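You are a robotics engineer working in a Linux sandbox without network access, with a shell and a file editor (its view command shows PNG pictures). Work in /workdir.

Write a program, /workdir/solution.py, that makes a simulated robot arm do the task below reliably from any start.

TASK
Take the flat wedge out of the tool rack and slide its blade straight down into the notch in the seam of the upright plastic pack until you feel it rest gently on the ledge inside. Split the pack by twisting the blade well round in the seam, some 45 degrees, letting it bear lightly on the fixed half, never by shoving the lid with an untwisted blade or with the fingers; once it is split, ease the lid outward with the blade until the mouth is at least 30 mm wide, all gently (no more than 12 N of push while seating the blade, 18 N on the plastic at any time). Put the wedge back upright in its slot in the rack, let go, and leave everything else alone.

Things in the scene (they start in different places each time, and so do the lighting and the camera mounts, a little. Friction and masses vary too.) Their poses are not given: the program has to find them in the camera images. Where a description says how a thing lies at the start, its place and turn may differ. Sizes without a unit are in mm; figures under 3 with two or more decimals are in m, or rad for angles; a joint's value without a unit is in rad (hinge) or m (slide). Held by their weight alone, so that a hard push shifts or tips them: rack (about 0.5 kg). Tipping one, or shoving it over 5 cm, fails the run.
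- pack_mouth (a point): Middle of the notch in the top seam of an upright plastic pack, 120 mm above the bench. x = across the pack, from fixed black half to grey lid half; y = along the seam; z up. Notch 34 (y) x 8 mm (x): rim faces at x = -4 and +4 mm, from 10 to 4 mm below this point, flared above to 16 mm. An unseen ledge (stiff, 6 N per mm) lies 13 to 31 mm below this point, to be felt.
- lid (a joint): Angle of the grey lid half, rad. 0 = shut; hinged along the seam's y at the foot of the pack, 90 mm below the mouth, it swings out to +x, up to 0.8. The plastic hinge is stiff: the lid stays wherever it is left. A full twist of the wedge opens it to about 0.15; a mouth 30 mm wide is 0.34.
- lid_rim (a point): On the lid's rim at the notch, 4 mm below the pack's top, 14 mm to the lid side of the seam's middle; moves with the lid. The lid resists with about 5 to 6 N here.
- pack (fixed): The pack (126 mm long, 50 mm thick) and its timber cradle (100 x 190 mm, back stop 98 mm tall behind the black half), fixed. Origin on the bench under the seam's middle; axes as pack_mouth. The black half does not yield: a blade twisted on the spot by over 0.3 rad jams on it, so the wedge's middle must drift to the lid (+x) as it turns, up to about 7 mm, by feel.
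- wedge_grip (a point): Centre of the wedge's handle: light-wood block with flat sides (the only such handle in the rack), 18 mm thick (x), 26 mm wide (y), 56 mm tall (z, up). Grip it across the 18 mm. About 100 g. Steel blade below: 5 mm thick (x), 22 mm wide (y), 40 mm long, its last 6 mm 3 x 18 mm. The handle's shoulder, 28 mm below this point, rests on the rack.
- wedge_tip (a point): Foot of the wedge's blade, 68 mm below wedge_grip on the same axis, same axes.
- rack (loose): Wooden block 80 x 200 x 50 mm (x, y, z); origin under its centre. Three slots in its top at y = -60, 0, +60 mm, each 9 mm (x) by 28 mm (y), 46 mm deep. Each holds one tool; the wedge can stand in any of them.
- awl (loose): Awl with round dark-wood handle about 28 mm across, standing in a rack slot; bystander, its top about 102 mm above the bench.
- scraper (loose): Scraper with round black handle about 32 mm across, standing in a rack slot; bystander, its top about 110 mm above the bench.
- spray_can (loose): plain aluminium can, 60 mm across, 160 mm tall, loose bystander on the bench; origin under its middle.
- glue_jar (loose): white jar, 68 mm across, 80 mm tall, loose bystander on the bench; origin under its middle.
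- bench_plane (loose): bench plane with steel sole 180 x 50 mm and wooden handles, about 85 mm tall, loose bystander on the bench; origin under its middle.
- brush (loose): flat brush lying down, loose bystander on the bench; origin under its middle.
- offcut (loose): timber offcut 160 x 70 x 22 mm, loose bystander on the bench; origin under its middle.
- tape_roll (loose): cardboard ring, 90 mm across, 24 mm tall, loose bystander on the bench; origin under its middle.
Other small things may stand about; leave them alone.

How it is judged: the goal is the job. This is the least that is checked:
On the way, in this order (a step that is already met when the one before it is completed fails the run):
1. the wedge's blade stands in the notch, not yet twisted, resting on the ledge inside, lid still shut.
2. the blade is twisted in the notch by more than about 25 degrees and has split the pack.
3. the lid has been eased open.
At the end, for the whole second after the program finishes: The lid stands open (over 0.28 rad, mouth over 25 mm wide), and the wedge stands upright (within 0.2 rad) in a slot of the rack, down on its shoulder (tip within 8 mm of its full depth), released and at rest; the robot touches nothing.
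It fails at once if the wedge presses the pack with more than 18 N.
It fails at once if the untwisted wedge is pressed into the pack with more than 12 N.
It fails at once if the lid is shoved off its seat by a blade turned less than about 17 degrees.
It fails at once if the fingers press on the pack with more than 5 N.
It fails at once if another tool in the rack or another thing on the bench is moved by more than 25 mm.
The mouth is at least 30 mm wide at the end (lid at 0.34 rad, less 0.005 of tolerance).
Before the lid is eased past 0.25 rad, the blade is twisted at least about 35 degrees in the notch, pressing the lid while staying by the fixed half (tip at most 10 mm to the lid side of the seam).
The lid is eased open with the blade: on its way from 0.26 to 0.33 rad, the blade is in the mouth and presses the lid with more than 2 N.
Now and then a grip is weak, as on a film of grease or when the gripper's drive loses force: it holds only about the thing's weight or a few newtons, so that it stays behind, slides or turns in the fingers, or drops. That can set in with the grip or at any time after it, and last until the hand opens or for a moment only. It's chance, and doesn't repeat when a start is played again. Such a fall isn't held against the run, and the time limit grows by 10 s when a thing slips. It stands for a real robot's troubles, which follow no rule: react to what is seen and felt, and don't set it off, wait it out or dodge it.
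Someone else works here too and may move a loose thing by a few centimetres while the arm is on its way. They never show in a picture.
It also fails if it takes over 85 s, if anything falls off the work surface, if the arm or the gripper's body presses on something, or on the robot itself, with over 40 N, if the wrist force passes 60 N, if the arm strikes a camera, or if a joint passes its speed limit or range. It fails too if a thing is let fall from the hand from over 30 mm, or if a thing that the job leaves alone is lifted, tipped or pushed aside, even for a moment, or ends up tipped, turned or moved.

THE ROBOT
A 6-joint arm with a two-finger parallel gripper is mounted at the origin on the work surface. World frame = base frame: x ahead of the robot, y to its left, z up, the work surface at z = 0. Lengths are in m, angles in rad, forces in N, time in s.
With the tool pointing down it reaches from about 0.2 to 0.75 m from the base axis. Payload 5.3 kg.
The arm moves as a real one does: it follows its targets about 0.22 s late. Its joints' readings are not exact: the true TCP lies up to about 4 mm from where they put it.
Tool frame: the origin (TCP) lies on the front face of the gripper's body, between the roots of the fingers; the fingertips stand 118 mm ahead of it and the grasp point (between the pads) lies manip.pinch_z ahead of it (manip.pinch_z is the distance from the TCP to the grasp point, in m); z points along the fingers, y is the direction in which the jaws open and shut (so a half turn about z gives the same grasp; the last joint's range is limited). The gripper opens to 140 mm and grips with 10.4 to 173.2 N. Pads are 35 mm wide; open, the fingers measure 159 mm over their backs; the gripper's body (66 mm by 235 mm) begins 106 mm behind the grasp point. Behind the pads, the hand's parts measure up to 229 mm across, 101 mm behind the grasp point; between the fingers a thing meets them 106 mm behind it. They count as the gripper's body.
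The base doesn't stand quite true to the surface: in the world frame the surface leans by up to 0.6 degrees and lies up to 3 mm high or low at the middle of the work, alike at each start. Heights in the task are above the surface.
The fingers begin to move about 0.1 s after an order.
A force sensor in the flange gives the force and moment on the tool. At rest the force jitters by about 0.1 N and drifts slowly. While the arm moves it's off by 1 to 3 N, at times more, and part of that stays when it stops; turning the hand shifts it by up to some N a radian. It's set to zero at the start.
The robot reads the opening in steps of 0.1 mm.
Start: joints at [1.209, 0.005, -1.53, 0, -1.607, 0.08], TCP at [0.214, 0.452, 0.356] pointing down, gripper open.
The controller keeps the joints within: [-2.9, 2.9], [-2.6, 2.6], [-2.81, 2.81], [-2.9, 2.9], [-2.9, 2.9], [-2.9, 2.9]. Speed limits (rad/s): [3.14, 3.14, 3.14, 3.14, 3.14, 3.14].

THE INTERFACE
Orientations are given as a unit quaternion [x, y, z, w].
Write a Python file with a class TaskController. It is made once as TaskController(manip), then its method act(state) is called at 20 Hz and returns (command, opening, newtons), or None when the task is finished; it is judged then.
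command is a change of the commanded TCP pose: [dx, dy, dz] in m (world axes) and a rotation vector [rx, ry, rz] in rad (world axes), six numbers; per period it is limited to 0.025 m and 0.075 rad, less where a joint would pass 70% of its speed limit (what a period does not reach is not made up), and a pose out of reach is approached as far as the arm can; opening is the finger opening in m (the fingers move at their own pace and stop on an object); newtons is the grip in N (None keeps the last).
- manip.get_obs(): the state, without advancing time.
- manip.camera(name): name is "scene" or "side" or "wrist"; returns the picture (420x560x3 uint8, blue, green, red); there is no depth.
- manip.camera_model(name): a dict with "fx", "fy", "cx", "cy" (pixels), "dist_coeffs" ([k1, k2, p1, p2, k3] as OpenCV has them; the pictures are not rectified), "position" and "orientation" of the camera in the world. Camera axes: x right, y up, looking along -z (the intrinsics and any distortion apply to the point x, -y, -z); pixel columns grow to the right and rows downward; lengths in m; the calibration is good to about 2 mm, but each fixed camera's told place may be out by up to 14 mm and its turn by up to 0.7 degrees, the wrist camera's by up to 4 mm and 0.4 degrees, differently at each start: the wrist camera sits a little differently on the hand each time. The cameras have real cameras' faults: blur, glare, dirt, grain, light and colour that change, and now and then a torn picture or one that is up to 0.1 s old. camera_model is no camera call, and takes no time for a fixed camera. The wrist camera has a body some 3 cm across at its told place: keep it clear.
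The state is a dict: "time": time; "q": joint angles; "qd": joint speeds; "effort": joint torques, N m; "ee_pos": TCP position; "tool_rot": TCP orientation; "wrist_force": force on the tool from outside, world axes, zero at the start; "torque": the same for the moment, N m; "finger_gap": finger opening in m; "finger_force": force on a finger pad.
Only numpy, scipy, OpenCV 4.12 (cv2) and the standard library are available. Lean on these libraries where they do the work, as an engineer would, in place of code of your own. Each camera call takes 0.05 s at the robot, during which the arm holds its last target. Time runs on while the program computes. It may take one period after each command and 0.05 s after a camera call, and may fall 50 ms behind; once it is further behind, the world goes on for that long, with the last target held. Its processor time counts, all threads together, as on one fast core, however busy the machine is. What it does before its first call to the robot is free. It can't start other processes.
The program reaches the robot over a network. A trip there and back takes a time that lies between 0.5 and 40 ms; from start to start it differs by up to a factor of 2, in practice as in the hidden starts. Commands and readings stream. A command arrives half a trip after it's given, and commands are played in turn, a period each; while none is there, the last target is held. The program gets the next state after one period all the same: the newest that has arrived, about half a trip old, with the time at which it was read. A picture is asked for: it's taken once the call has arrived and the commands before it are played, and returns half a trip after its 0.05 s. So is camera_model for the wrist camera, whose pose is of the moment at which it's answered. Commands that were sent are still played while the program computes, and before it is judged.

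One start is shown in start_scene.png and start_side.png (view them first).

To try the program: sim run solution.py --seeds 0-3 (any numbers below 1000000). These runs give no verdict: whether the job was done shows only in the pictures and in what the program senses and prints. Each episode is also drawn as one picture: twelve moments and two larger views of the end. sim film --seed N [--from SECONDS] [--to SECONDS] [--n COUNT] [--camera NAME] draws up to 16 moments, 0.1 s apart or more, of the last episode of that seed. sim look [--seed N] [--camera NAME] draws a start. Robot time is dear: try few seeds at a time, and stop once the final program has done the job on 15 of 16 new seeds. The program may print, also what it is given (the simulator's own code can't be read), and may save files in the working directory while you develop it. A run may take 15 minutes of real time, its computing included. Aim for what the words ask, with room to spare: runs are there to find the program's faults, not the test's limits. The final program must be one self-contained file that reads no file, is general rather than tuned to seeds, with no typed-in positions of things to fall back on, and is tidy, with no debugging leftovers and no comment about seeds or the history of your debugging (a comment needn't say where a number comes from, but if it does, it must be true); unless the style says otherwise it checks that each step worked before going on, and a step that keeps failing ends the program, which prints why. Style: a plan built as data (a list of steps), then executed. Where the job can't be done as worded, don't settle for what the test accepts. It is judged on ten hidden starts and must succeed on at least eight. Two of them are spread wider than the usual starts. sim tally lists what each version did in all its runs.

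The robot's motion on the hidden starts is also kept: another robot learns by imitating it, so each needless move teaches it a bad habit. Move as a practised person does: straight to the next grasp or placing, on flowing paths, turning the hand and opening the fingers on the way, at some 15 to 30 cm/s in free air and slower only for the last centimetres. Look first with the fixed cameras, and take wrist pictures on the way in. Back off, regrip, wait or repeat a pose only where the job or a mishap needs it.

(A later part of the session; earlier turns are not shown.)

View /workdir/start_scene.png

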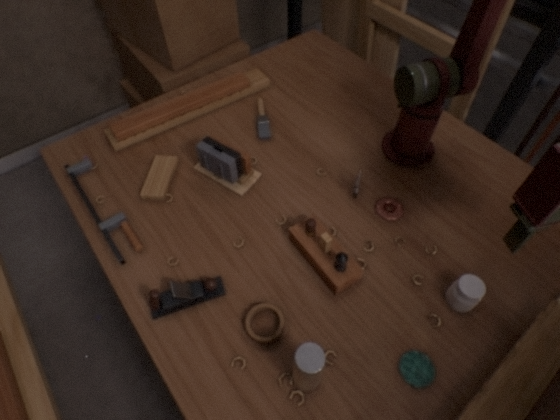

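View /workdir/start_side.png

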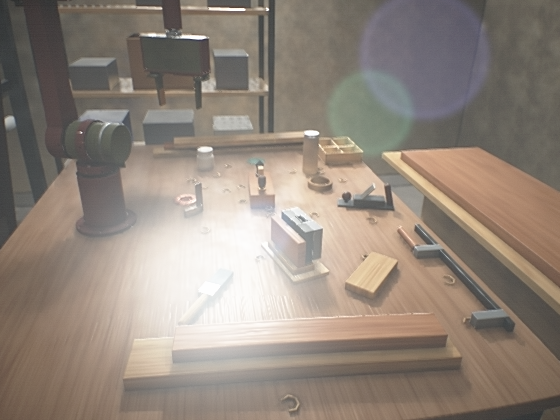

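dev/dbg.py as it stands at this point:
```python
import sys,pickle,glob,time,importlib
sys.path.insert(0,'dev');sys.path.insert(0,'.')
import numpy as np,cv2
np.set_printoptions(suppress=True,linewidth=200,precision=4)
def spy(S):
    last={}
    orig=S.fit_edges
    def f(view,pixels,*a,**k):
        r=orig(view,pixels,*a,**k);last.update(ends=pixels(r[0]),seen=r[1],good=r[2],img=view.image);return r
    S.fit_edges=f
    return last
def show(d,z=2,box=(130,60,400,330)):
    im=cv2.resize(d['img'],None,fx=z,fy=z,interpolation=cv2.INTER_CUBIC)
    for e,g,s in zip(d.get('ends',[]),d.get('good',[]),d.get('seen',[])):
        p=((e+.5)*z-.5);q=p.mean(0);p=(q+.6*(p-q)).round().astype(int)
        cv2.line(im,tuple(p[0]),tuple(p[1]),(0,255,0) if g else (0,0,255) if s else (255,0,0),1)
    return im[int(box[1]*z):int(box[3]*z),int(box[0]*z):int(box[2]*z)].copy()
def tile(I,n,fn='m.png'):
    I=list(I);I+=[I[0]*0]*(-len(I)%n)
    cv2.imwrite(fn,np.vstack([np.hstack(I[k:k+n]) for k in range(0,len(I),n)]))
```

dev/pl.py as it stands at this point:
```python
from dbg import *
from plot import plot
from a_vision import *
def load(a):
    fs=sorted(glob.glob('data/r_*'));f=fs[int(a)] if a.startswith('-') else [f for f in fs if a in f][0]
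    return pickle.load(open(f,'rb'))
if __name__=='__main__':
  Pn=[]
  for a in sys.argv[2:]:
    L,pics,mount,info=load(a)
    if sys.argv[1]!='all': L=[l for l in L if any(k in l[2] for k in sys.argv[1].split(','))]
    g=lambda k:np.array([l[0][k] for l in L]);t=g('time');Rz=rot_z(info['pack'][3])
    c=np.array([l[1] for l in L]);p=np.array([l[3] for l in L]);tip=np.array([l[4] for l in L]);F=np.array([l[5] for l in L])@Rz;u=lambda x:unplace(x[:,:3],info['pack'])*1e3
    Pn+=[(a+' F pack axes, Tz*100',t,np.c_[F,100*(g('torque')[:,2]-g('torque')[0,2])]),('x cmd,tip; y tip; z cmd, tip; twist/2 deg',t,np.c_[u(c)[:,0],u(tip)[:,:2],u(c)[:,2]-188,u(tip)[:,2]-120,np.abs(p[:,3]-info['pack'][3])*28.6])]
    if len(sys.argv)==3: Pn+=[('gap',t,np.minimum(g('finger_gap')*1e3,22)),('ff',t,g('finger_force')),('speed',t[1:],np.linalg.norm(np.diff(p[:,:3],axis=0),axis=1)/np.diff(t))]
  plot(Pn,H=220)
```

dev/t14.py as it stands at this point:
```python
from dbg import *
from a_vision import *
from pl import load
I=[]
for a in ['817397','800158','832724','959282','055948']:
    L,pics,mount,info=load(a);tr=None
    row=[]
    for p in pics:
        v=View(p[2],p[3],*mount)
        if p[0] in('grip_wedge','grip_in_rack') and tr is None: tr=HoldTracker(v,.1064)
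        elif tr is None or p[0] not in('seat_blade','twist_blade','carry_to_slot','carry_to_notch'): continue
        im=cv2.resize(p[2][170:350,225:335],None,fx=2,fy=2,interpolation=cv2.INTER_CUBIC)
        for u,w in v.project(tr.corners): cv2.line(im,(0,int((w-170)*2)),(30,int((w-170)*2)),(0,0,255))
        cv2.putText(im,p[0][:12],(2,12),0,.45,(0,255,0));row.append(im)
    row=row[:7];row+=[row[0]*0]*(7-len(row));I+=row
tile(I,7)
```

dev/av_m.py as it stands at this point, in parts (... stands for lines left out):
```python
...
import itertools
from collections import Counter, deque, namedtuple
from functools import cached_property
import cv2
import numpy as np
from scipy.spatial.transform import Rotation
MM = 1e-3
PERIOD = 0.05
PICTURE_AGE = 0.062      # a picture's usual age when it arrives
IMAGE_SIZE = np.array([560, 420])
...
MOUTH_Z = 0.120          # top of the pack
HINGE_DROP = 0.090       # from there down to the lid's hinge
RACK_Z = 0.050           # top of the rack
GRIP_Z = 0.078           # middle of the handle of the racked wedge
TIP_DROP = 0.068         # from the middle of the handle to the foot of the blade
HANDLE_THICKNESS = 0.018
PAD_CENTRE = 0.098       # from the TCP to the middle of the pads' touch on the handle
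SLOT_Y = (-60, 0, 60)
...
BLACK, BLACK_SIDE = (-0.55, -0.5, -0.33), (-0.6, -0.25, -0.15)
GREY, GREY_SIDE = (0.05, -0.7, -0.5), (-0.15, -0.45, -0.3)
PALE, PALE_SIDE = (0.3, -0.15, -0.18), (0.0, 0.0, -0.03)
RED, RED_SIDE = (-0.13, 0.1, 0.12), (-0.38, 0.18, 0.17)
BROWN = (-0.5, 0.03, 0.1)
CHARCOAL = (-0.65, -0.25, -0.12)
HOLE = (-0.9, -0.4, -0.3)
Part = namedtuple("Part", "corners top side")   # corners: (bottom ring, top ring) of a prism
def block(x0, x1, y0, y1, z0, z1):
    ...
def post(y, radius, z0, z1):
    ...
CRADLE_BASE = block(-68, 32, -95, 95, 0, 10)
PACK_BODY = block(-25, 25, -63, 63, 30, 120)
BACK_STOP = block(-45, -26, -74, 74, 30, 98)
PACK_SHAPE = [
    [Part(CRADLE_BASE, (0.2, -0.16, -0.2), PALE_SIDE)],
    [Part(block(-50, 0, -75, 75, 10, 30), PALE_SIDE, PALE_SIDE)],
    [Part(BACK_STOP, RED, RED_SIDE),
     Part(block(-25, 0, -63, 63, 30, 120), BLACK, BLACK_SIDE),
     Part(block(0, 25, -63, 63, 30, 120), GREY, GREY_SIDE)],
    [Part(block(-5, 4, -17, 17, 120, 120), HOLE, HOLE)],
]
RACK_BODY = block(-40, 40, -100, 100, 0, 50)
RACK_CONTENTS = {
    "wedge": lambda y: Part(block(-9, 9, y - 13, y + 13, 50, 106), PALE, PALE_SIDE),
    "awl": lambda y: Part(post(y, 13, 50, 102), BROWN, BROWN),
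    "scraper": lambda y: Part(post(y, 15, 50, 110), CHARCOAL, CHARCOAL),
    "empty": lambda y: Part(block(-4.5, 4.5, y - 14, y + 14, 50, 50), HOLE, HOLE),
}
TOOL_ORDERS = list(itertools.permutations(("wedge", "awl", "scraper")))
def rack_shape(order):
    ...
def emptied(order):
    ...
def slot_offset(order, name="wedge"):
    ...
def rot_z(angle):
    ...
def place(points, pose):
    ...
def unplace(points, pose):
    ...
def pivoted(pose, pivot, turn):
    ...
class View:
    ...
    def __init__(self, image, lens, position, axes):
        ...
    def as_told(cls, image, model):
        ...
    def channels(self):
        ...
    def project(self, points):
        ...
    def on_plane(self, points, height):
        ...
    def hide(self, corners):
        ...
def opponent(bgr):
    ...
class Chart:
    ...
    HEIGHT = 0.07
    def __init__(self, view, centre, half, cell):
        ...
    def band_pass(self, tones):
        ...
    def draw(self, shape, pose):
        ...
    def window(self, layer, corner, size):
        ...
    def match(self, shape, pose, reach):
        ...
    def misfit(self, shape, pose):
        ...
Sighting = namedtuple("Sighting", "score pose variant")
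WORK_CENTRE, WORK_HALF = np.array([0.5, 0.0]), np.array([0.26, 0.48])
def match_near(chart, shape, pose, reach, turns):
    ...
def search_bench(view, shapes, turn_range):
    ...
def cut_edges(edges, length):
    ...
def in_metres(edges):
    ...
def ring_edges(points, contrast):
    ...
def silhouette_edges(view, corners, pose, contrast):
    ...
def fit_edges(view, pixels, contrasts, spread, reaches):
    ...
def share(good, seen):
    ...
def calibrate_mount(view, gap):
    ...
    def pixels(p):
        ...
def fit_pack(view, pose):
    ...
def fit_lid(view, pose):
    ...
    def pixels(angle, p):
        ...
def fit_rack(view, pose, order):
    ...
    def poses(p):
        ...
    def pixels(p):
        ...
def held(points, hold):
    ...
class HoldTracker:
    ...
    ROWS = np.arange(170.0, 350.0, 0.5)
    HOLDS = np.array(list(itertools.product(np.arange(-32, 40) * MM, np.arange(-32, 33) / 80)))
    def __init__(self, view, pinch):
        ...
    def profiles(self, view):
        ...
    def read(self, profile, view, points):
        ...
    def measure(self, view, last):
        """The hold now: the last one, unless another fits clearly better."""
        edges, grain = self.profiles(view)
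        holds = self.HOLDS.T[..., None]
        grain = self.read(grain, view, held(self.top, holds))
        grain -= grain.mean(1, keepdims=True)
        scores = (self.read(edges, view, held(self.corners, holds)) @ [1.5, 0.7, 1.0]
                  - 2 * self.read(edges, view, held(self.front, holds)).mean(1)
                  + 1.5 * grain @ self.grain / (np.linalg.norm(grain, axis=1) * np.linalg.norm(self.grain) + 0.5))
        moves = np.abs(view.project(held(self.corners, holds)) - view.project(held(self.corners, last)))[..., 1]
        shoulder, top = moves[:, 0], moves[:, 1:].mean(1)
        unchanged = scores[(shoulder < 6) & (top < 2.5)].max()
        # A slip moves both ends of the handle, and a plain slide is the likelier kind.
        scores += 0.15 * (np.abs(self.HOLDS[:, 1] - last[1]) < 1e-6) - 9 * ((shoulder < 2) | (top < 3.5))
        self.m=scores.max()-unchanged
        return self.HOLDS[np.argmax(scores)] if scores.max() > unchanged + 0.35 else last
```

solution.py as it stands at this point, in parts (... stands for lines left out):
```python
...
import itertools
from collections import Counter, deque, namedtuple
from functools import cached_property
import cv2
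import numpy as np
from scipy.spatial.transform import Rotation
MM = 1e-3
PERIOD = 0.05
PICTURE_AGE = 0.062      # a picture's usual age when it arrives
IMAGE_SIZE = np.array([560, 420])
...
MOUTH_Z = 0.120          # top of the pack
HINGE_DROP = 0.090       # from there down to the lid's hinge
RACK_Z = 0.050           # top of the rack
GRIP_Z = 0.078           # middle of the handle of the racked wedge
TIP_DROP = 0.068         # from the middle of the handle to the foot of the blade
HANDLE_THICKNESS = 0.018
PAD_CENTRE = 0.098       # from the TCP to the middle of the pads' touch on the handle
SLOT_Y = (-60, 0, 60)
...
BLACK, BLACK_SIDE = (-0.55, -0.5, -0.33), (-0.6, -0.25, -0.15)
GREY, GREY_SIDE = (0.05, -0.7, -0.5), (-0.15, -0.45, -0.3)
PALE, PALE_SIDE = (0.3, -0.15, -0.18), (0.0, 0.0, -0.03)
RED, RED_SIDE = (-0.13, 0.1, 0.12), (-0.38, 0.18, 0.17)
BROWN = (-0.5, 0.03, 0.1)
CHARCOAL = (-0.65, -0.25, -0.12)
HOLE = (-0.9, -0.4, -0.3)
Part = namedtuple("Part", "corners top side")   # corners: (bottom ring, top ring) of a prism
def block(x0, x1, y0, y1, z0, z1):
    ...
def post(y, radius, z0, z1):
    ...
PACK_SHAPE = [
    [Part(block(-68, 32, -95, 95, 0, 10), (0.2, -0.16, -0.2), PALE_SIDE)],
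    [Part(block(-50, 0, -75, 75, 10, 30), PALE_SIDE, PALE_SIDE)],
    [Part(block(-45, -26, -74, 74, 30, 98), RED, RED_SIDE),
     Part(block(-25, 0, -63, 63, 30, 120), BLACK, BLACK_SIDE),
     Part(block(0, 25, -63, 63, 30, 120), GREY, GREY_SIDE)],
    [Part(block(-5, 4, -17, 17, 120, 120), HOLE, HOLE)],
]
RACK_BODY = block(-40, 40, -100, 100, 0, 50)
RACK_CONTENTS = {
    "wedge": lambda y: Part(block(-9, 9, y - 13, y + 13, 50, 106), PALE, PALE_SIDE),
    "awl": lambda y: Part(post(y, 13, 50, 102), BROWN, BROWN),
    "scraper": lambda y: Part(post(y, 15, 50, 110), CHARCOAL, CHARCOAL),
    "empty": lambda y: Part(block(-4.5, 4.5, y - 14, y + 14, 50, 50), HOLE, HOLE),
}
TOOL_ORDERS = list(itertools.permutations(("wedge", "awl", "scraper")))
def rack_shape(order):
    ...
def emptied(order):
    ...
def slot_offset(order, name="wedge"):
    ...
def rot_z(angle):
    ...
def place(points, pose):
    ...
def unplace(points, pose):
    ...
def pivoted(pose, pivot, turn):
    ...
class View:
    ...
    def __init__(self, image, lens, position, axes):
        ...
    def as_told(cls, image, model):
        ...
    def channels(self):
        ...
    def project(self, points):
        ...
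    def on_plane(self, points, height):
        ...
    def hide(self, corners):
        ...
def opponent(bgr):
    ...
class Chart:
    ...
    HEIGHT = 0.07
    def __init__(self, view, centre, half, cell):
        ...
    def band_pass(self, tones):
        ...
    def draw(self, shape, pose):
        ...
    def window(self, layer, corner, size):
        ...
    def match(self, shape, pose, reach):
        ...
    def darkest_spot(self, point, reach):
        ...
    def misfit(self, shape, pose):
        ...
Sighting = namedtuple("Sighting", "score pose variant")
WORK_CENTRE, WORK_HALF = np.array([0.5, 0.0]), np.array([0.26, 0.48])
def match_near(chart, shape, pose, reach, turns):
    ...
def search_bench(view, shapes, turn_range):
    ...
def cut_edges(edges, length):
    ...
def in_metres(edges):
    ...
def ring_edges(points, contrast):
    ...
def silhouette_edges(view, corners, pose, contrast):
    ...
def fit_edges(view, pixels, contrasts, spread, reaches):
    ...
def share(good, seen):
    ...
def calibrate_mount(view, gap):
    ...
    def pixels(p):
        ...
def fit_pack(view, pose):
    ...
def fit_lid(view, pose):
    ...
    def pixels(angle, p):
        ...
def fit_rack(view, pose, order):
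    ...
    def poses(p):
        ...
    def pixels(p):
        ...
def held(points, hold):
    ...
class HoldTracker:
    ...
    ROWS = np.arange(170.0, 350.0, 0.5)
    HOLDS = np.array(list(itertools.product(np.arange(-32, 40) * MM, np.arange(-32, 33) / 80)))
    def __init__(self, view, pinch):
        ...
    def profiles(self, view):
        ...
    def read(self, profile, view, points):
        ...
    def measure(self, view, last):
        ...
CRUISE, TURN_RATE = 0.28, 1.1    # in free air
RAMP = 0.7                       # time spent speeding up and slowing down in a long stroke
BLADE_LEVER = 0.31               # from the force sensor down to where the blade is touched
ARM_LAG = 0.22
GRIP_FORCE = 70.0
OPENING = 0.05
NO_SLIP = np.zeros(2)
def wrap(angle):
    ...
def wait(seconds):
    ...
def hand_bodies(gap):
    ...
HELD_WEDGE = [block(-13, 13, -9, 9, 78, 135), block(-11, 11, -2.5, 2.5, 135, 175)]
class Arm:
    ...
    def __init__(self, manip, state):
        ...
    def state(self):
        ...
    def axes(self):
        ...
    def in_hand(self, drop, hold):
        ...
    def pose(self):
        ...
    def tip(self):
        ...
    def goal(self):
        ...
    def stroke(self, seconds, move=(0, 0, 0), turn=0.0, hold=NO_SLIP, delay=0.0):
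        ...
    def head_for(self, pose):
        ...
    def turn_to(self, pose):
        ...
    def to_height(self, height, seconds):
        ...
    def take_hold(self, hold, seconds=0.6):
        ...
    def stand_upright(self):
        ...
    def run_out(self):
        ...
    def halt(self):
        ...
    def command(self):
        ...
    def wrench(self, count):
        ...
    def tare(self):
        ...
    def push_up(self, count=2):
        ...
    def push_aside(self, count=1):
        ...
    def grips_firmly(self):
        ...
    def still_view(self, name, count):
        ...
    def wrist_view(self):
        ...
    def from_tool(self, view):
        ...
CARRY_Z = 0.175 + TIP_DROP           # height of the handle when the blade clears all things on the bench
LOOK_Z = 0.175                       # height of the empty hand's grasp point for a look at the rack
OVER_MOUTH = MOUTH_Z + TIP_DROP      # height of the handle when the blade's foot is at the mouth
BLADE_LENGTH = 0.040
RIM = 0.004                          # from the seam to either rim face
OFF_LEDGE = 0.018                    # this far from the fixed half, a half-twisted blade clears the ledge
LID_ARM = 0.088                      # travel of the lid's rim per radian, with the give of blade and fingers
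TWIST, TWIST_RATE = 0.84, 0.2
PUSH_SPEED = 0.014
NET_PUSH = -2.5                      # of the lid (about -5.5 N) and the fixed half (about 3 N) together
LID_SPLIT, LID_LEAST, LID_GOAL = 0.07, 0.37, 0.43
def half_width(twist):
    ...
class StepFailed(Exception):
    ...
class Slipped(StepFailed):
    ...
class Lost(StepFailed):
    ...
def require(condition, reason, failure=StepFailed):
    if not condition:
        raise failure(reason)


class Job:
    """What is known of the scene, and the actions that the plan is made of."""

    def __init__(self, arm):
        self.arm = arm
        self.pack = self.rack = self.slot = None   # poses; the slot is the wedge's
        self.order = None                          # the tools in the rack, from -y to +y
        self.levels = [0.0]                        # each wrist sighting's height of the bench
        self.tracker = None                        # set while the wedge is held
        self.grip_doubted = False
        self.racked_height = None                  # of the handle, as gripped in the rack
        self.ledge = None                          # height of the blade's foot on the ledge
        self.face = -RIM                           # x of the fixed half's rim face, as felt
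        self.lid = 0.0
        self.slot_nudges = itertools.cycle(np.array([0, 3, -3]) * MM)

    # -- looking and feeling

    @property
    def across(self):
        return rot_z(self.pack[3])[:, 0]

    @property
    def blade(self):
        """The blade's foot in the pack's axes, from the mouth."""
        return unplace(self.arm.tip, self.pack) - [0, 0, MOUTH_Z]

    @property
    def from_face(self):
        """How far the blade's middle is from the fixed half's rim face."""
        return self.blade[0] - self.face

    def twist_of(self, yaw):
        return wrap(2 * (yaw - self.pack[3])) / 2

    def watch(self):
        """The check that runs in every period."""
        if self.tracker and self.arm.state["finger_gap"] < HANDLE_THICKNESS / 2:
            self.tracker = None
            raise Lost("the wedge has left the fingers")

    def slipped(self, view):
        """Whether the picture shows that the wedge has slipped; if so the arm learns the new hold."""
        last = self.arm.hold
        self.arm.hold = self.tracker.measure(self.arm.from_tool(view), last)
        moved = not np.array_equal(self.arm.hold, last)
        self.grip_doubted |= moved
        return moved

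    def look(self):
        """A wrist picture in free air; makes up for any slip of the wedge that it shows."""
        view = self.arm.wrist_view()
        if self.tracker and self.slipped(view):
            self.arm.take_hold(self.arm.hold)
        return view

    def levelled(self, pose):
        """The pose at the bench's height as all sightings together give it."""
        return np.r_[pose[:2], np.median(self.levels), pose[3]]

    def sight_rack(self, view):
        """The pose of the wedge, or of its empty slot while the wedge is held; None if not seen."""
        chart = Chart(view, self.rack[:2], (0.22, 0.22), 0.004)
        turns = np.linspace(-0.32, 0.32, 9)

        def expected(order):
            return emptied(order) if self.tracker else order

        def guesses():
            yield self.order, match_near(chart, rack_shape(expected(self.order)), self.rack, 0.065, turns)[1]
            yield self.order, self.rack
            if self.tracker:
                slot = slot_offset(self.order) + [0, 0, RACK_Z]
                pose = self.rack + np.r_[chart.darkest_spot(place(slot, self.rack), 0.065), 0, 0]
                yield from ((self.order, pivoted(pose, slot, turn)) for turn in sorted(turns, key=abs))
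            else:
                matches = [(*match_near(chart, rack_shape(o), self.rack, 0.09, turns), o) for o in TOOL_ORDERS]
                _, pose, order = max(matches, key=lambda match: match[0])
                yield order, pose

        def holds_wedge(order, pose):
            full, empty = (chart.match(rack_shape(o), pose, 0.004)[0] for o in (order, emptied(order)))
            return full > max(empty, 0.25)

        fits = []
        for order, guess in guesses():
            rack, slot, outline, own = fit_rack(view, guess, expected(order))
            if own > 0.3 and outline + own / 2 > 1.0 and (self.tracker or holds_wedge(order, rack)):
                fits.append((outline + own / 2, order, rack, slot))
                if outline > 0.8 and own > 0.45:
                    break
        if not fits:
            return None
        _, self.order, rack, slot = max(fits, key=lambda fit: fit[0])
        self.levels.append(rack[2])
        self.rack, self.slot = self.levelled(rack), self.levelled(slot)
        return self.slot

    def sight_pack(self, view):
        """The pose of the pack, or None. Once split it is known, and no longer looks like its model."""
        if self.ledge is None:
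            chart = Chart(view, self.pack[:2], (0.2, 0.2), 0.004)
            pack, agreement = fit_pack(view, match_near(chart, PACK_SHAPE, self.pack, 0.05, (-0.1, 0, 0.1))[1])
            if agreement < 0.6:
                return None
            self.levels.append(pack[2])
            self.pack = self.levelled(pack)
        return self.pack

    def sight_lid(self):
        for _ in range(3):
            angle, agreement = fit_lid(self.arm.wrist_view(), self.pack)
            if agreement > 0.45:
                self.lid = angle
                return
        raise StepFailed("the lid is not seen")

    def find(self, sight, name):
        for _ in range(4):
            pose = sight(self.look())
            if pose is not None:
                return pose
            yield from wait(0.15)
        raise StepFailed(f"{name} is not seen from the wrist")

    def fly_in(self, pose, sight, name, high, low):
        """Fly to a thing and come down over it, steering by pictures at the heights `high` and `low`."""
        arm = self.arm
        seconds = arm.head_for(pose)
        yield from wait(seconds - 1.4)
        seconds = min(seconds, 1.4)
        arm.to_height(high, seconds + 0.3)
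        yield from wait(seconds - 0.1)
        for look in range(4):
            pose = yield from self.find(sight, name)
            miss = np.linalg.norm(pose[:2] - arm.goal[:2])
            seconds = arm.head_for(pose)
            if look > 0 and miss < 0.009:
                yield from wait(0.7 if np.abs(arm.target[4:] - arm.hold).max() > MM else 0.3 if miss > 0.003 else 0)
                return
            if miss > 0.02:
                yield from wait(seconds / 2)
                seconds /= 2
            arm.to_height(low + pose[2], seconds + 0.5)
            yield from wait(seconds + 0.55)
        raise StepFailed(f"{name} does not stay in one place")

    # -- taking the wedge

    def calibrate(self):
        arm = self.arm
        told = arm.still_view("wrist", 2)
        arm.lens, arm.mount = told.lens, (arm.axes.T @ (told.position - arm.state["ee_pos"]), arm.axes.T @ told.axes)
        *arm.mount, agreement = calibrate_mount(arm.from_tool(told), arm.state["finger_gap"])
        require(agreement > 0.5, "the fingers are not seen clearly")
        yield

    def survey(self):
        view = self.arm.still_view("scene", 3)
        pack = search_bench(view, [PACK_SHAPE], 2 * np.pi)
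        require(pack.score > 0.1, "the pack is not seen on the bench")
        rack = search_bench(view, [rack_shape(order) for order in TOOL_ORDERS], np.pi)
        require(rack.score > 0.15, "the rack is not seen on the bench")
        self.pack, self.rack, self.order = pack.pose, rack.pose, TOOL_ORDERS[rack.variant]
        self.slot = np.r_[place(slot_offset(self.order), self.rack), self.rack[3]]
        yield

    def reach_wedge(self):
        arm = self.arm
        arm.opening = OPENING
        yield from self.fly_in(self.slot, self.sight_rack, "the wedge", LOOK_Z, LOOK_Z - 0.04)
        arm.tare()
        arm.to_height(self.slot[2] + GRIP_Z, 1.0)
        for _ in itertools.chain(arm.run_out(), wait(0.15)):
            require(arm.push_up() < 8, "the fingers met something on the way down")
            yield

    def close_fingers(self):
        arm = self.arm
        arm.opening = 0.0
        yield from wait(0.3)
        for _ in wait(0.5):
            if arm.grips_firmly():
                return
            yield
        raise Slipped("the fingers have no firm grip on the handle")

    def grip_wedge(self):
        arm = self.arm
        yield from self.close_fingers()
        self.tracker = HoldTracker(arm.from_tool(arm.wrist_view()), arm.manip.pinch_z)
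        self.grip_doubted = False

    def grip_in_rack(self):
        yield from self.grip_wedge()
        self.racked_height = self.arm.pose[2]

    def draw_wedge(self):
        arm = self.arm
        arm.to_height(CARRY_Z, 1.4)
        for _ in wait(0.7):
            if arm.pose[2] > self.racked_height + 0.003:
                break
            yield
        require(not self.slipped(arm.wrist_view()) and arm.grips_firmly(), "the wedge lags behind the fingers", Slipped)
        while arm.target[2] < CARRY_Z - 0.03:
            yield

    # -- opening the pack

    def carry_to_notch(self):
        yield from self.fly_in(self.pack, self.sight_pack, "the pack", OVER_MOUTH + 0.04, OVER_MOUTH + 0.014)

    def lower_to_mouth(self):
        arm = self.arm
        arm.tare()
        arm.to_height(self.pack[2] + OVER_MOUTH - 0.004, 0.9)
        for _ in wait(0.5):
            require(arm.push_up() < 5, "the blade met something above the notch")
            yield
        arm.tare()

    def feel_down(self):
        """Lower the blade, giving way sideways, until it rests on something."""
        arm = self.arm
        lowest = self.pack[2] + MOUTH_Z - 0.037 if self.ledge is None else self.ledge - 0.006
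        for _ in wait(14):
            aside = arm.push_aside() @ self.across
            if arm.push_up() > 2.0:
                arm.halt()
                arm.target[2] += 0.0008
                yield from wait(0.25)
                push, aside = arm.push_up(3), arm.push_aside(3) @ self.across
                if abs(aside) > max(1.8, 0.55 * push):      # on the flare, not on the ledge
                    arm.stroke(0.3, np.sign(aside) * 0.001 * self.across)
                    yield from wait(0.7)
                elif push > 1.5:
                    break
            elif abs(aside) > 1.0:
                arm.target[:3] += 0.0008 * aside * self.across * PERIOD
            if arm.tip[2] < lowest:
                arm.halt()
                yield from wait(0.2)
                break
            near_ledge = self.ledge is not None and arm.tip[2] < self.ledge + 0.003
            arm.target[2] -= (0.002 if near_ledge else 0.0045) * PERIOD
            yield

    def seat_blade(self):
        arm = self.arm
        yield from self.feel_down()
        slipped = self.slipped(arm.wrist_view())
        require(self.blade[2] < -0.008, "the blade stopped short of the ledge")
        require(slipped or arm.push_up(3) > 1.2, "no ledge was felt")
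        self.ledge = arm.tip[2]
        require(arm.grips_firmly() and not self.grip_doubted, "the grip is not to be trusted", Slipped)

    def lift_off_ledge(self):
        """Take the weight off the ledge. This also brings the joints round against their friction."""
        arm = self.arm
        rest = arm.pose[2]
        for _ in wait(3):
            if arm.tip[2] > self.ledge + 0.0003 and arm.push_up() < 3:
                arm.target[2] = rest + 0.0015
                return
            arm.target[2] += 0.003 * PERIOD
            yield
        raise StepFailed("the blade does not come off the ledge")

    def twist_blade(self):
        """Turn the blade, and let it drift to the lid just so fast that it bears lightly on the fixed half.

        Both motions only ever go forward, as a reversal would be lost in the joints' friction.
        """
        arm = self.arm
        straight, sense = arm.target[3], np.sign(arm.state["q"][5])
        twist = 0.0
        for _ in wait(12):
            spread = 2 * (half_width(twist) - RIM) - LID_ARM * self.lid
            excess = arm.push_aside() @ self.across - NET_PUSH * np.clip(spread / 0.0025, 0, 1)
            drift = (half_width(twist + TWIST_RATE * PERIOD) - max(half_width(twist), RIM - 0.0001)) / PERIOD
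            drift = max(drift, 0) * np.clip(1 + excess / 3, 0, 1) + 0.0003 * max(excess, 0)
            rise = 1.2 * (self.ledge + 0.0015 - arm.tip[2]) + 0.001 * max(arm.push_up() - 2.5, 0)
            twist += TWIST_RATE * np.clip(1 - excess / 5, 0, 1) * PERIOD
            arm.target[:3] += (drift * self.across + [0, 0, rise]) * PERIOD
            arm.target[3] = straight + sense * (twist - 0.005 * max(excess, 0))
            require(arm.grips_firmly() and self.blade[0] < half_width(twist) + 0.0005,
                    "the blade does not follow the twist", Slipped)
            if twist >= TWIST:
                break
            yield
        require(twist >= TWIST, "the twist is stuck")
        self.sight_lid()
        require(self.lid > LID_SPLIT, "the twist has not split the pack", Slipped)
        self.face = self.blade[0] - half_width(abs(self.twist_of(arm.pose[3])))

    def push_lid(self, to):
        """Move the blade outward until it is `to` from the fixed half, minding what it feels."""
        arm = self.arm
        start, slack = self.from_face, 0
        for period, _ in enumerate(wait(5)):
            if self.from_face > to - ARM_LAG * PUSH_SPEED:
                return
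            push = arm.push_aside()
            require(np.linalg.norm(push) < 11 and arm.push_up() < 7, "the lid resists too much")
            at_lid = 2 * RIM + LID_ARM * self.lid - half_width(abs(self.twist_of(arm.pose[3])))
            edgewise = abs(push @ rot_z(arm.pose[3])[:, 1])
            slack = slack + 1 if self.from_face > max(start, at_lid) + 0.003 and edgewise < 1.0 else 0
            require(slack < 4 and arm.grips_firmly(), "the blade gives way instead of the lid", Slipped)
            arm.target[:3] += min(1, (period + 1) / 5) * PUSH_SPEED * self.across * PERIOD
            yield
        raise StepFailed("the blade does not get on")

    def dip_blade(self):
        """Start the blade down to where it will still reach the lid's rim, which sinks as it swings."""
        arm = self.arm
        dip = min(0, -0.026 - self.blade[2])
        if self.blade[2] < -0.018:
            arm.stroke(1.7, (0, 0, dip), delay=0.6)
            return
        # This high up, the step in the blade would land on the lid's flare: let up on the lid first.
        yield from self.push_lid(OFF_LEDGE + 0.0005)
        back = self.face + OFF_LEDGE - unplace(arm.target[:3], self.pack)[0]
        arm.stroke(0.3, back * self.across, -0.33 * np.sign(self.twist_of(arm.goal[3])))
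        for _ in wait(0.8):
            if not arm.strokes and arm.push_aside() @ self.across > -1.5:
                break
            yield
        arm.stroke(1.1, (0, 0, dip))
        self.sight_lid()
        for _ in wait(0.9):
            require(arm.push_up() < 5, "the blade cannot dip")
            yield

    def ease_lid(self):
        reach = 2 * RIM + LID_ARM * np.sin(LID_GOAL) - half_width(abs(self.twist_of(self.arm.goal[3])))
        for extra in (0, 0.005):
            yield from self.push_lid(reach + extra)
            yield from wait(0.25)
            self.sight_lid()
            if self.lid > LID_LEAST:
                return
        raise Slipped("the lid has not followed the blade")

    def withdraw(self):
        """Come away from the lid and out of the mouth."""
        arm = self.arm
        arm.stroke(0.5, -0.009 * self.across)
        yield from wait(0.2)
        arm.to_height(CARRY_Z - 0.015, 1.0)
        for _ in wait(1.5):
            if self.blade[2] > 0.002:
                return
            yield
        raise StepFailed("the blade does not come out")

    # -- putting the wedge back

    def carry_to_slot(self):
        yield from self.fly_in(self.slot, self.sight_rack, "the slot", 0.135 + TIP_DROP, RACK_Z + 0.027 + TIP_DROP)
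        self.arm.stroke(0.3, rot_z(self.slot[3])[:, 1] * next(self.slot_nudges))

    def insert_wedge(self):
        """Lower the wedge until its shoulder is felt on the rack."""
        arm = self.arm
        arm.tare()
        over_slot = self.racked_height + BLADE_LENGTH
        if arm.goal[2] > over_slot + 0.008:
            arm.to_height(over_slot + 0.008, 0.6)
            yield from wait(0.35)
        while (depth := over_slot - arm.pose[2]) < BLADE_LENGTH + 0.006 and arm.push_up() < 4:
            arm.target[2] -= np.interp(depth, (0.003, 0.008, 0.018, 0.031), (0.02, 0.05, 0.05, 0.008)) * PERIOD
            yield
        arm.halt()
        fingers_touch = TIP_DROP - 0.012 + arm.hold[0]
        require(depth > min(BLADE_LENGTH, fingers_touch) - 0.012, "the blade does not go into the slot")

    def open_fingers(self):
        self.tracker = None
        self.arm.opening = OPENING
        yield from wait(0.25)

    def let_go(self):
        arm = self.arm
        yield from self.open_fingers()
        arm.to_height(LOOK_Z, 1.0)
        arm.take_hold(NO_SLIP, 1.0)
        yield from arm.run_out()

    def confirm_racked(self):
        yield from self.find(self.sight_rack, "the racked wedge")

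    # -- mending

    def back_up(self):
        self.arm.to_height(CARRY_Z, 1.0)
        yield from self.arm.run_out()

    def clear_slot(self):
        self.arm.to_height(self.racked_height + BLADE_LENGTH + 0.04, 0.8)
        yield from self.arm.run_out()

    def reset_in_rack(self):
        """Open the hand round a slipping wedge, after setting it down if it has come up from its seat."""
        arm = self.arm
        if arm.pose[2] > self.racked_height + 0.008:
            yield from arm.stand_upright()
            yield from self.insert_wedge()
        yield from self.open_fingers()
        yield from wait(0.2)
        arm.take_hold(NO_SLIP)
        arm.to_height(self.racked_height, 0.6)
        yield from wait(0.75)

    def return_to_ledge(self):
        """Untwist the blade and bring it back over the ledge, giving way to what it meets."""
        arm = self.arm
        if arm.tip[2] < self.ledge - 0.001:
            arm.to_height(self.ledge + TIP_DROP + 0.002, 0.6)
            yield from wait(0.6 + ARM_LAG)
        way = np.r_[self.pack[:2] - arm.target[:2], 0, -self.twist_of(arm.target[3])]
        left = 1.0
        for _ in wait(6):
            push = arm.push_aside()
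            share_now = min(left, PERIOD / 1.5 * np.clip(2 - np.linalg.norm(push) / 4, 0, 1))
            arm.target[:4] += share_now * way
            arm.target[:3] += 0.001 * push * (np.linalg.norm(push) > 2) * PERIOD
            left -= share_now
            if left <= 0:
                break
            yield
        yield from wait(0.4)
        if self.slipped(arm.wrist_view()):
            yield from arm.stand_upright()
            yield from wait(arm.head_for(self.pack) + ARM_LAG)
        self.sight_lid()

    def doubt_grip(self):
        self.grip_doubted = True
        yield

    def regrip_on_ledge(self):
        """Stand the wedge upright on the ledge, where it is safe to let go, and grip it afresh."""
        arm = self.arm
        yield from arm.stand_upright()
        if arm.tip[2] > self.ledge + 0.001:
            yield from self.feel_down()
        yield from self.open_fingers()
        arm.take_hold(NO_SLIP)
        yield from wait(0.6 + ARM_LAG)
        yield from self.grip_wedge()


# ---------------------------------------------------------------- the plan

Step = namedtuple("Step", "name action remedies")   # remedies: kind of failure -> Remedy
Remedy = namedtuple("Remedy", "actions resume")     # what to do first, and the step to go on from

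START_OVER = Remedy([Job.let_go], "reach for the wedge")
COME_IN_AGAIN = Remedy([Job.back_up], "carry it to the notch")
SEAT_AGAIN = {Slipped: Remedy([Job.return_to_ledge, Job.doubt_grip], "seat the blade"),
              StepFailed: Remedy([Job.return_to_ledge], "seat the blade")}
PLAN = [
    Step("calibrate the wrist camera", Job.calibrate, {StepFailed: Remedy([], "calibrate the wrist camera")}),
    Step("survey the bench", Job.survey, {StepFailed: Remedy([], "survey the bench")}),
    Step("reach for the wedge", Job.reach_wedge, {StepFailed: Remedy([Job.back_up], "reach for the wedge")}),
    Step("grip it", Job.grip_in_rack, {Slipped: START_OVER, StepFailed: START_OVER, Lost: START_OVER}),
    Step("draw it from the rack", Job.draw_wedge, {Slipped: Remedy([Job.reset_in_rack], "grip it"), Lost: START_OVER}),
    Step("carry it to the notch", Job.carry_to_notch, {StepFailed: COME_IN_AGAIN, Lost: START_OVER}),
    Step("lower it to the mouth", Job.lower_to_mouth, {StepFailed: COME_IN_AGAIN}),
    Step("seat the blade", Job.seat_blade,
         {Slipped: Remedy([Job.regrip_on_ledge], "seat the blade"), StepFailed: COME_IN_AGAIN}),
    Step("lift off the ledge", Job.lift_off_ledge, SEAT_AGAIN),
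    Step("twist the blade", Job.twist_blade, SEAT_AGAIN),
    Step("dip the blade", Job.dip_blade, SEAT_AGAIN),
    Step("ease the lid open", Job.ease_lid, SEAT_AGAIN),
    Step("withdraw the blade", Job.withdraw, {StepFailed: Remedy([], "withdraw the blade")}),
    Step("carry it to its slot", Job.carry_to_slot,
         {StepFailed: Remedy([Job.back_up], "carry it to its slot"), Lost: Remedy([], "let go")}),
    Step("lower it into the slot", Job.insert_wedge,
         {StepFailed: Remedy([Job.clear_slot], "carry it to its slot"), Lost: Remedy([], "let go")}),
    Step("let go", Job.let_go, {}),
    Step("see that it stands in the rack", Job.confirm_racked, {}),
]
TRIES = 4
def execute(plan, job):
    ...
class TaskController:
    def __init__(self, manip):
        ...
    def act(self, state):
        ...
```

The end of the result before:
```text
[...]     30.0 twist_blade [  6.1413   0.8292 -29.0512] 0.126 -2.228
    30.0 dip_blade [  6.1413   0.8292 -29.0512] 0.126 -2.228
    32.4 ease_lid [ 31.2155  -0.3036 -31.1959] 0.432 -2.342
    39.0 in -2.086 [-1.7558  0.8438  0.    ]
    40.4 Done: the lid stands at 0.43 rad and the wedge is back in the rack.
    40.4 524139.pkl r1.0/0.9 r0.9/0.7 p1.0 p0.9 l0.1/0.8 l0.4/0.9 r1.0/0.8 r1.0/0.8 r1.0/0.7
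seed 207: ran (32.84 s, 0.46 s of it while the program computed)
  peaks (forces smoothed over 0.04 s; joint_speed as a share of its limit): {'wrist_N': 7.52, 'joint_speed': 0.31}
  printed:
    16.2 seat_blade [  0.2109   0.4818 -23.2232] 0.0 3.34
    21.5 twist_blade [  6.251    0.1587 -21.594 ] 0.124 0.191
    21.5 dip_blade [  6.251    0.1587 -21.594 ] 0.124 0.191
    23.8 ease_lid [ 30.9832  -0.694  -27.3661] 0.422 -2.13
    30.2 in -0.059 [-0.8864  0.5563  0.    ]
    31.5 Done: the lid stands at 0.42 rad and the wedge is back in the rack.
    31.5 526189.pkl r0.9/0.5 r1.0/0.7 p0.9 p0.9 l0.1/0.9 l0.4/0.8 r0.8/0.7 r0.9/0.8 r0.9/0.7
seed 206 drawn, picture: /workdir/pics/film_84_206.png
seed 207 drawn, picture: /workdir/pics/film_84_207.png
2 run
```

```bash
cd /workdir && sed 's/        return self.HOLDS\[np.argmax(scores)\] if/        self.m=scores.max()-unchanged;self.b=self.HOLDS[np.argmax(scores)]\n&/' dev/a_vision.py > dev/av_m.py
cat > dev/t14.py <<'E'
from dbg import *
from av_m import *
from pl import load
I=[];J=[]
for a in sys.argv[1:]:
    L,pics,mount,info=load(a);tr=None
    row=[]
    for p in pics:
        v=View(p[2],p[3],*mount);txt=''
        if p[0] in('grip_in_rack','regrip_on_ledge'): tr=HoldTracker(v,.1064)
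        elif tr is None or p[0] in('twist_blade','ease_lid','confirm_racked'): continue
        else: tr.measure(v,np.zeros(2));txt='%.2f %s'%(tr.m,tr.b.round(3))
        im=cv2.resize(p[2][190:350,225:305],None,fx=2.2,fy=2.2,interpolation=cv2.INTER_CUBIC)
        for u,w in v.project(tr.corners): cv2.line(im,(0,int((w-190)*2.2)),(20,int((w-190)*2.2)),(0,0,255))
        cv2.putText(im,p[0][:12],(2,12),0,.45,(0,255,0));cv2.putText(im,txt,(2,28),0,.42,(0,255,255));row.append(im)
    row=row[:10];row+=[row[0]*0]*(10-len(row));I+=row
    J.append([p[2] for p in pics if p[0]=='seat_blade'][0])
tile(I,10);m=cv2.imread('m.png');j=np.hstack(J[:3]);cv2.imwrite('m.png',np.vstack([m,np.pad(j,((0,0),(0,m.shape[1]-j.shape[1]),(0,0)))]))
E
python3 dev/t14.py 524139 526189
```

View /workdir/m.png

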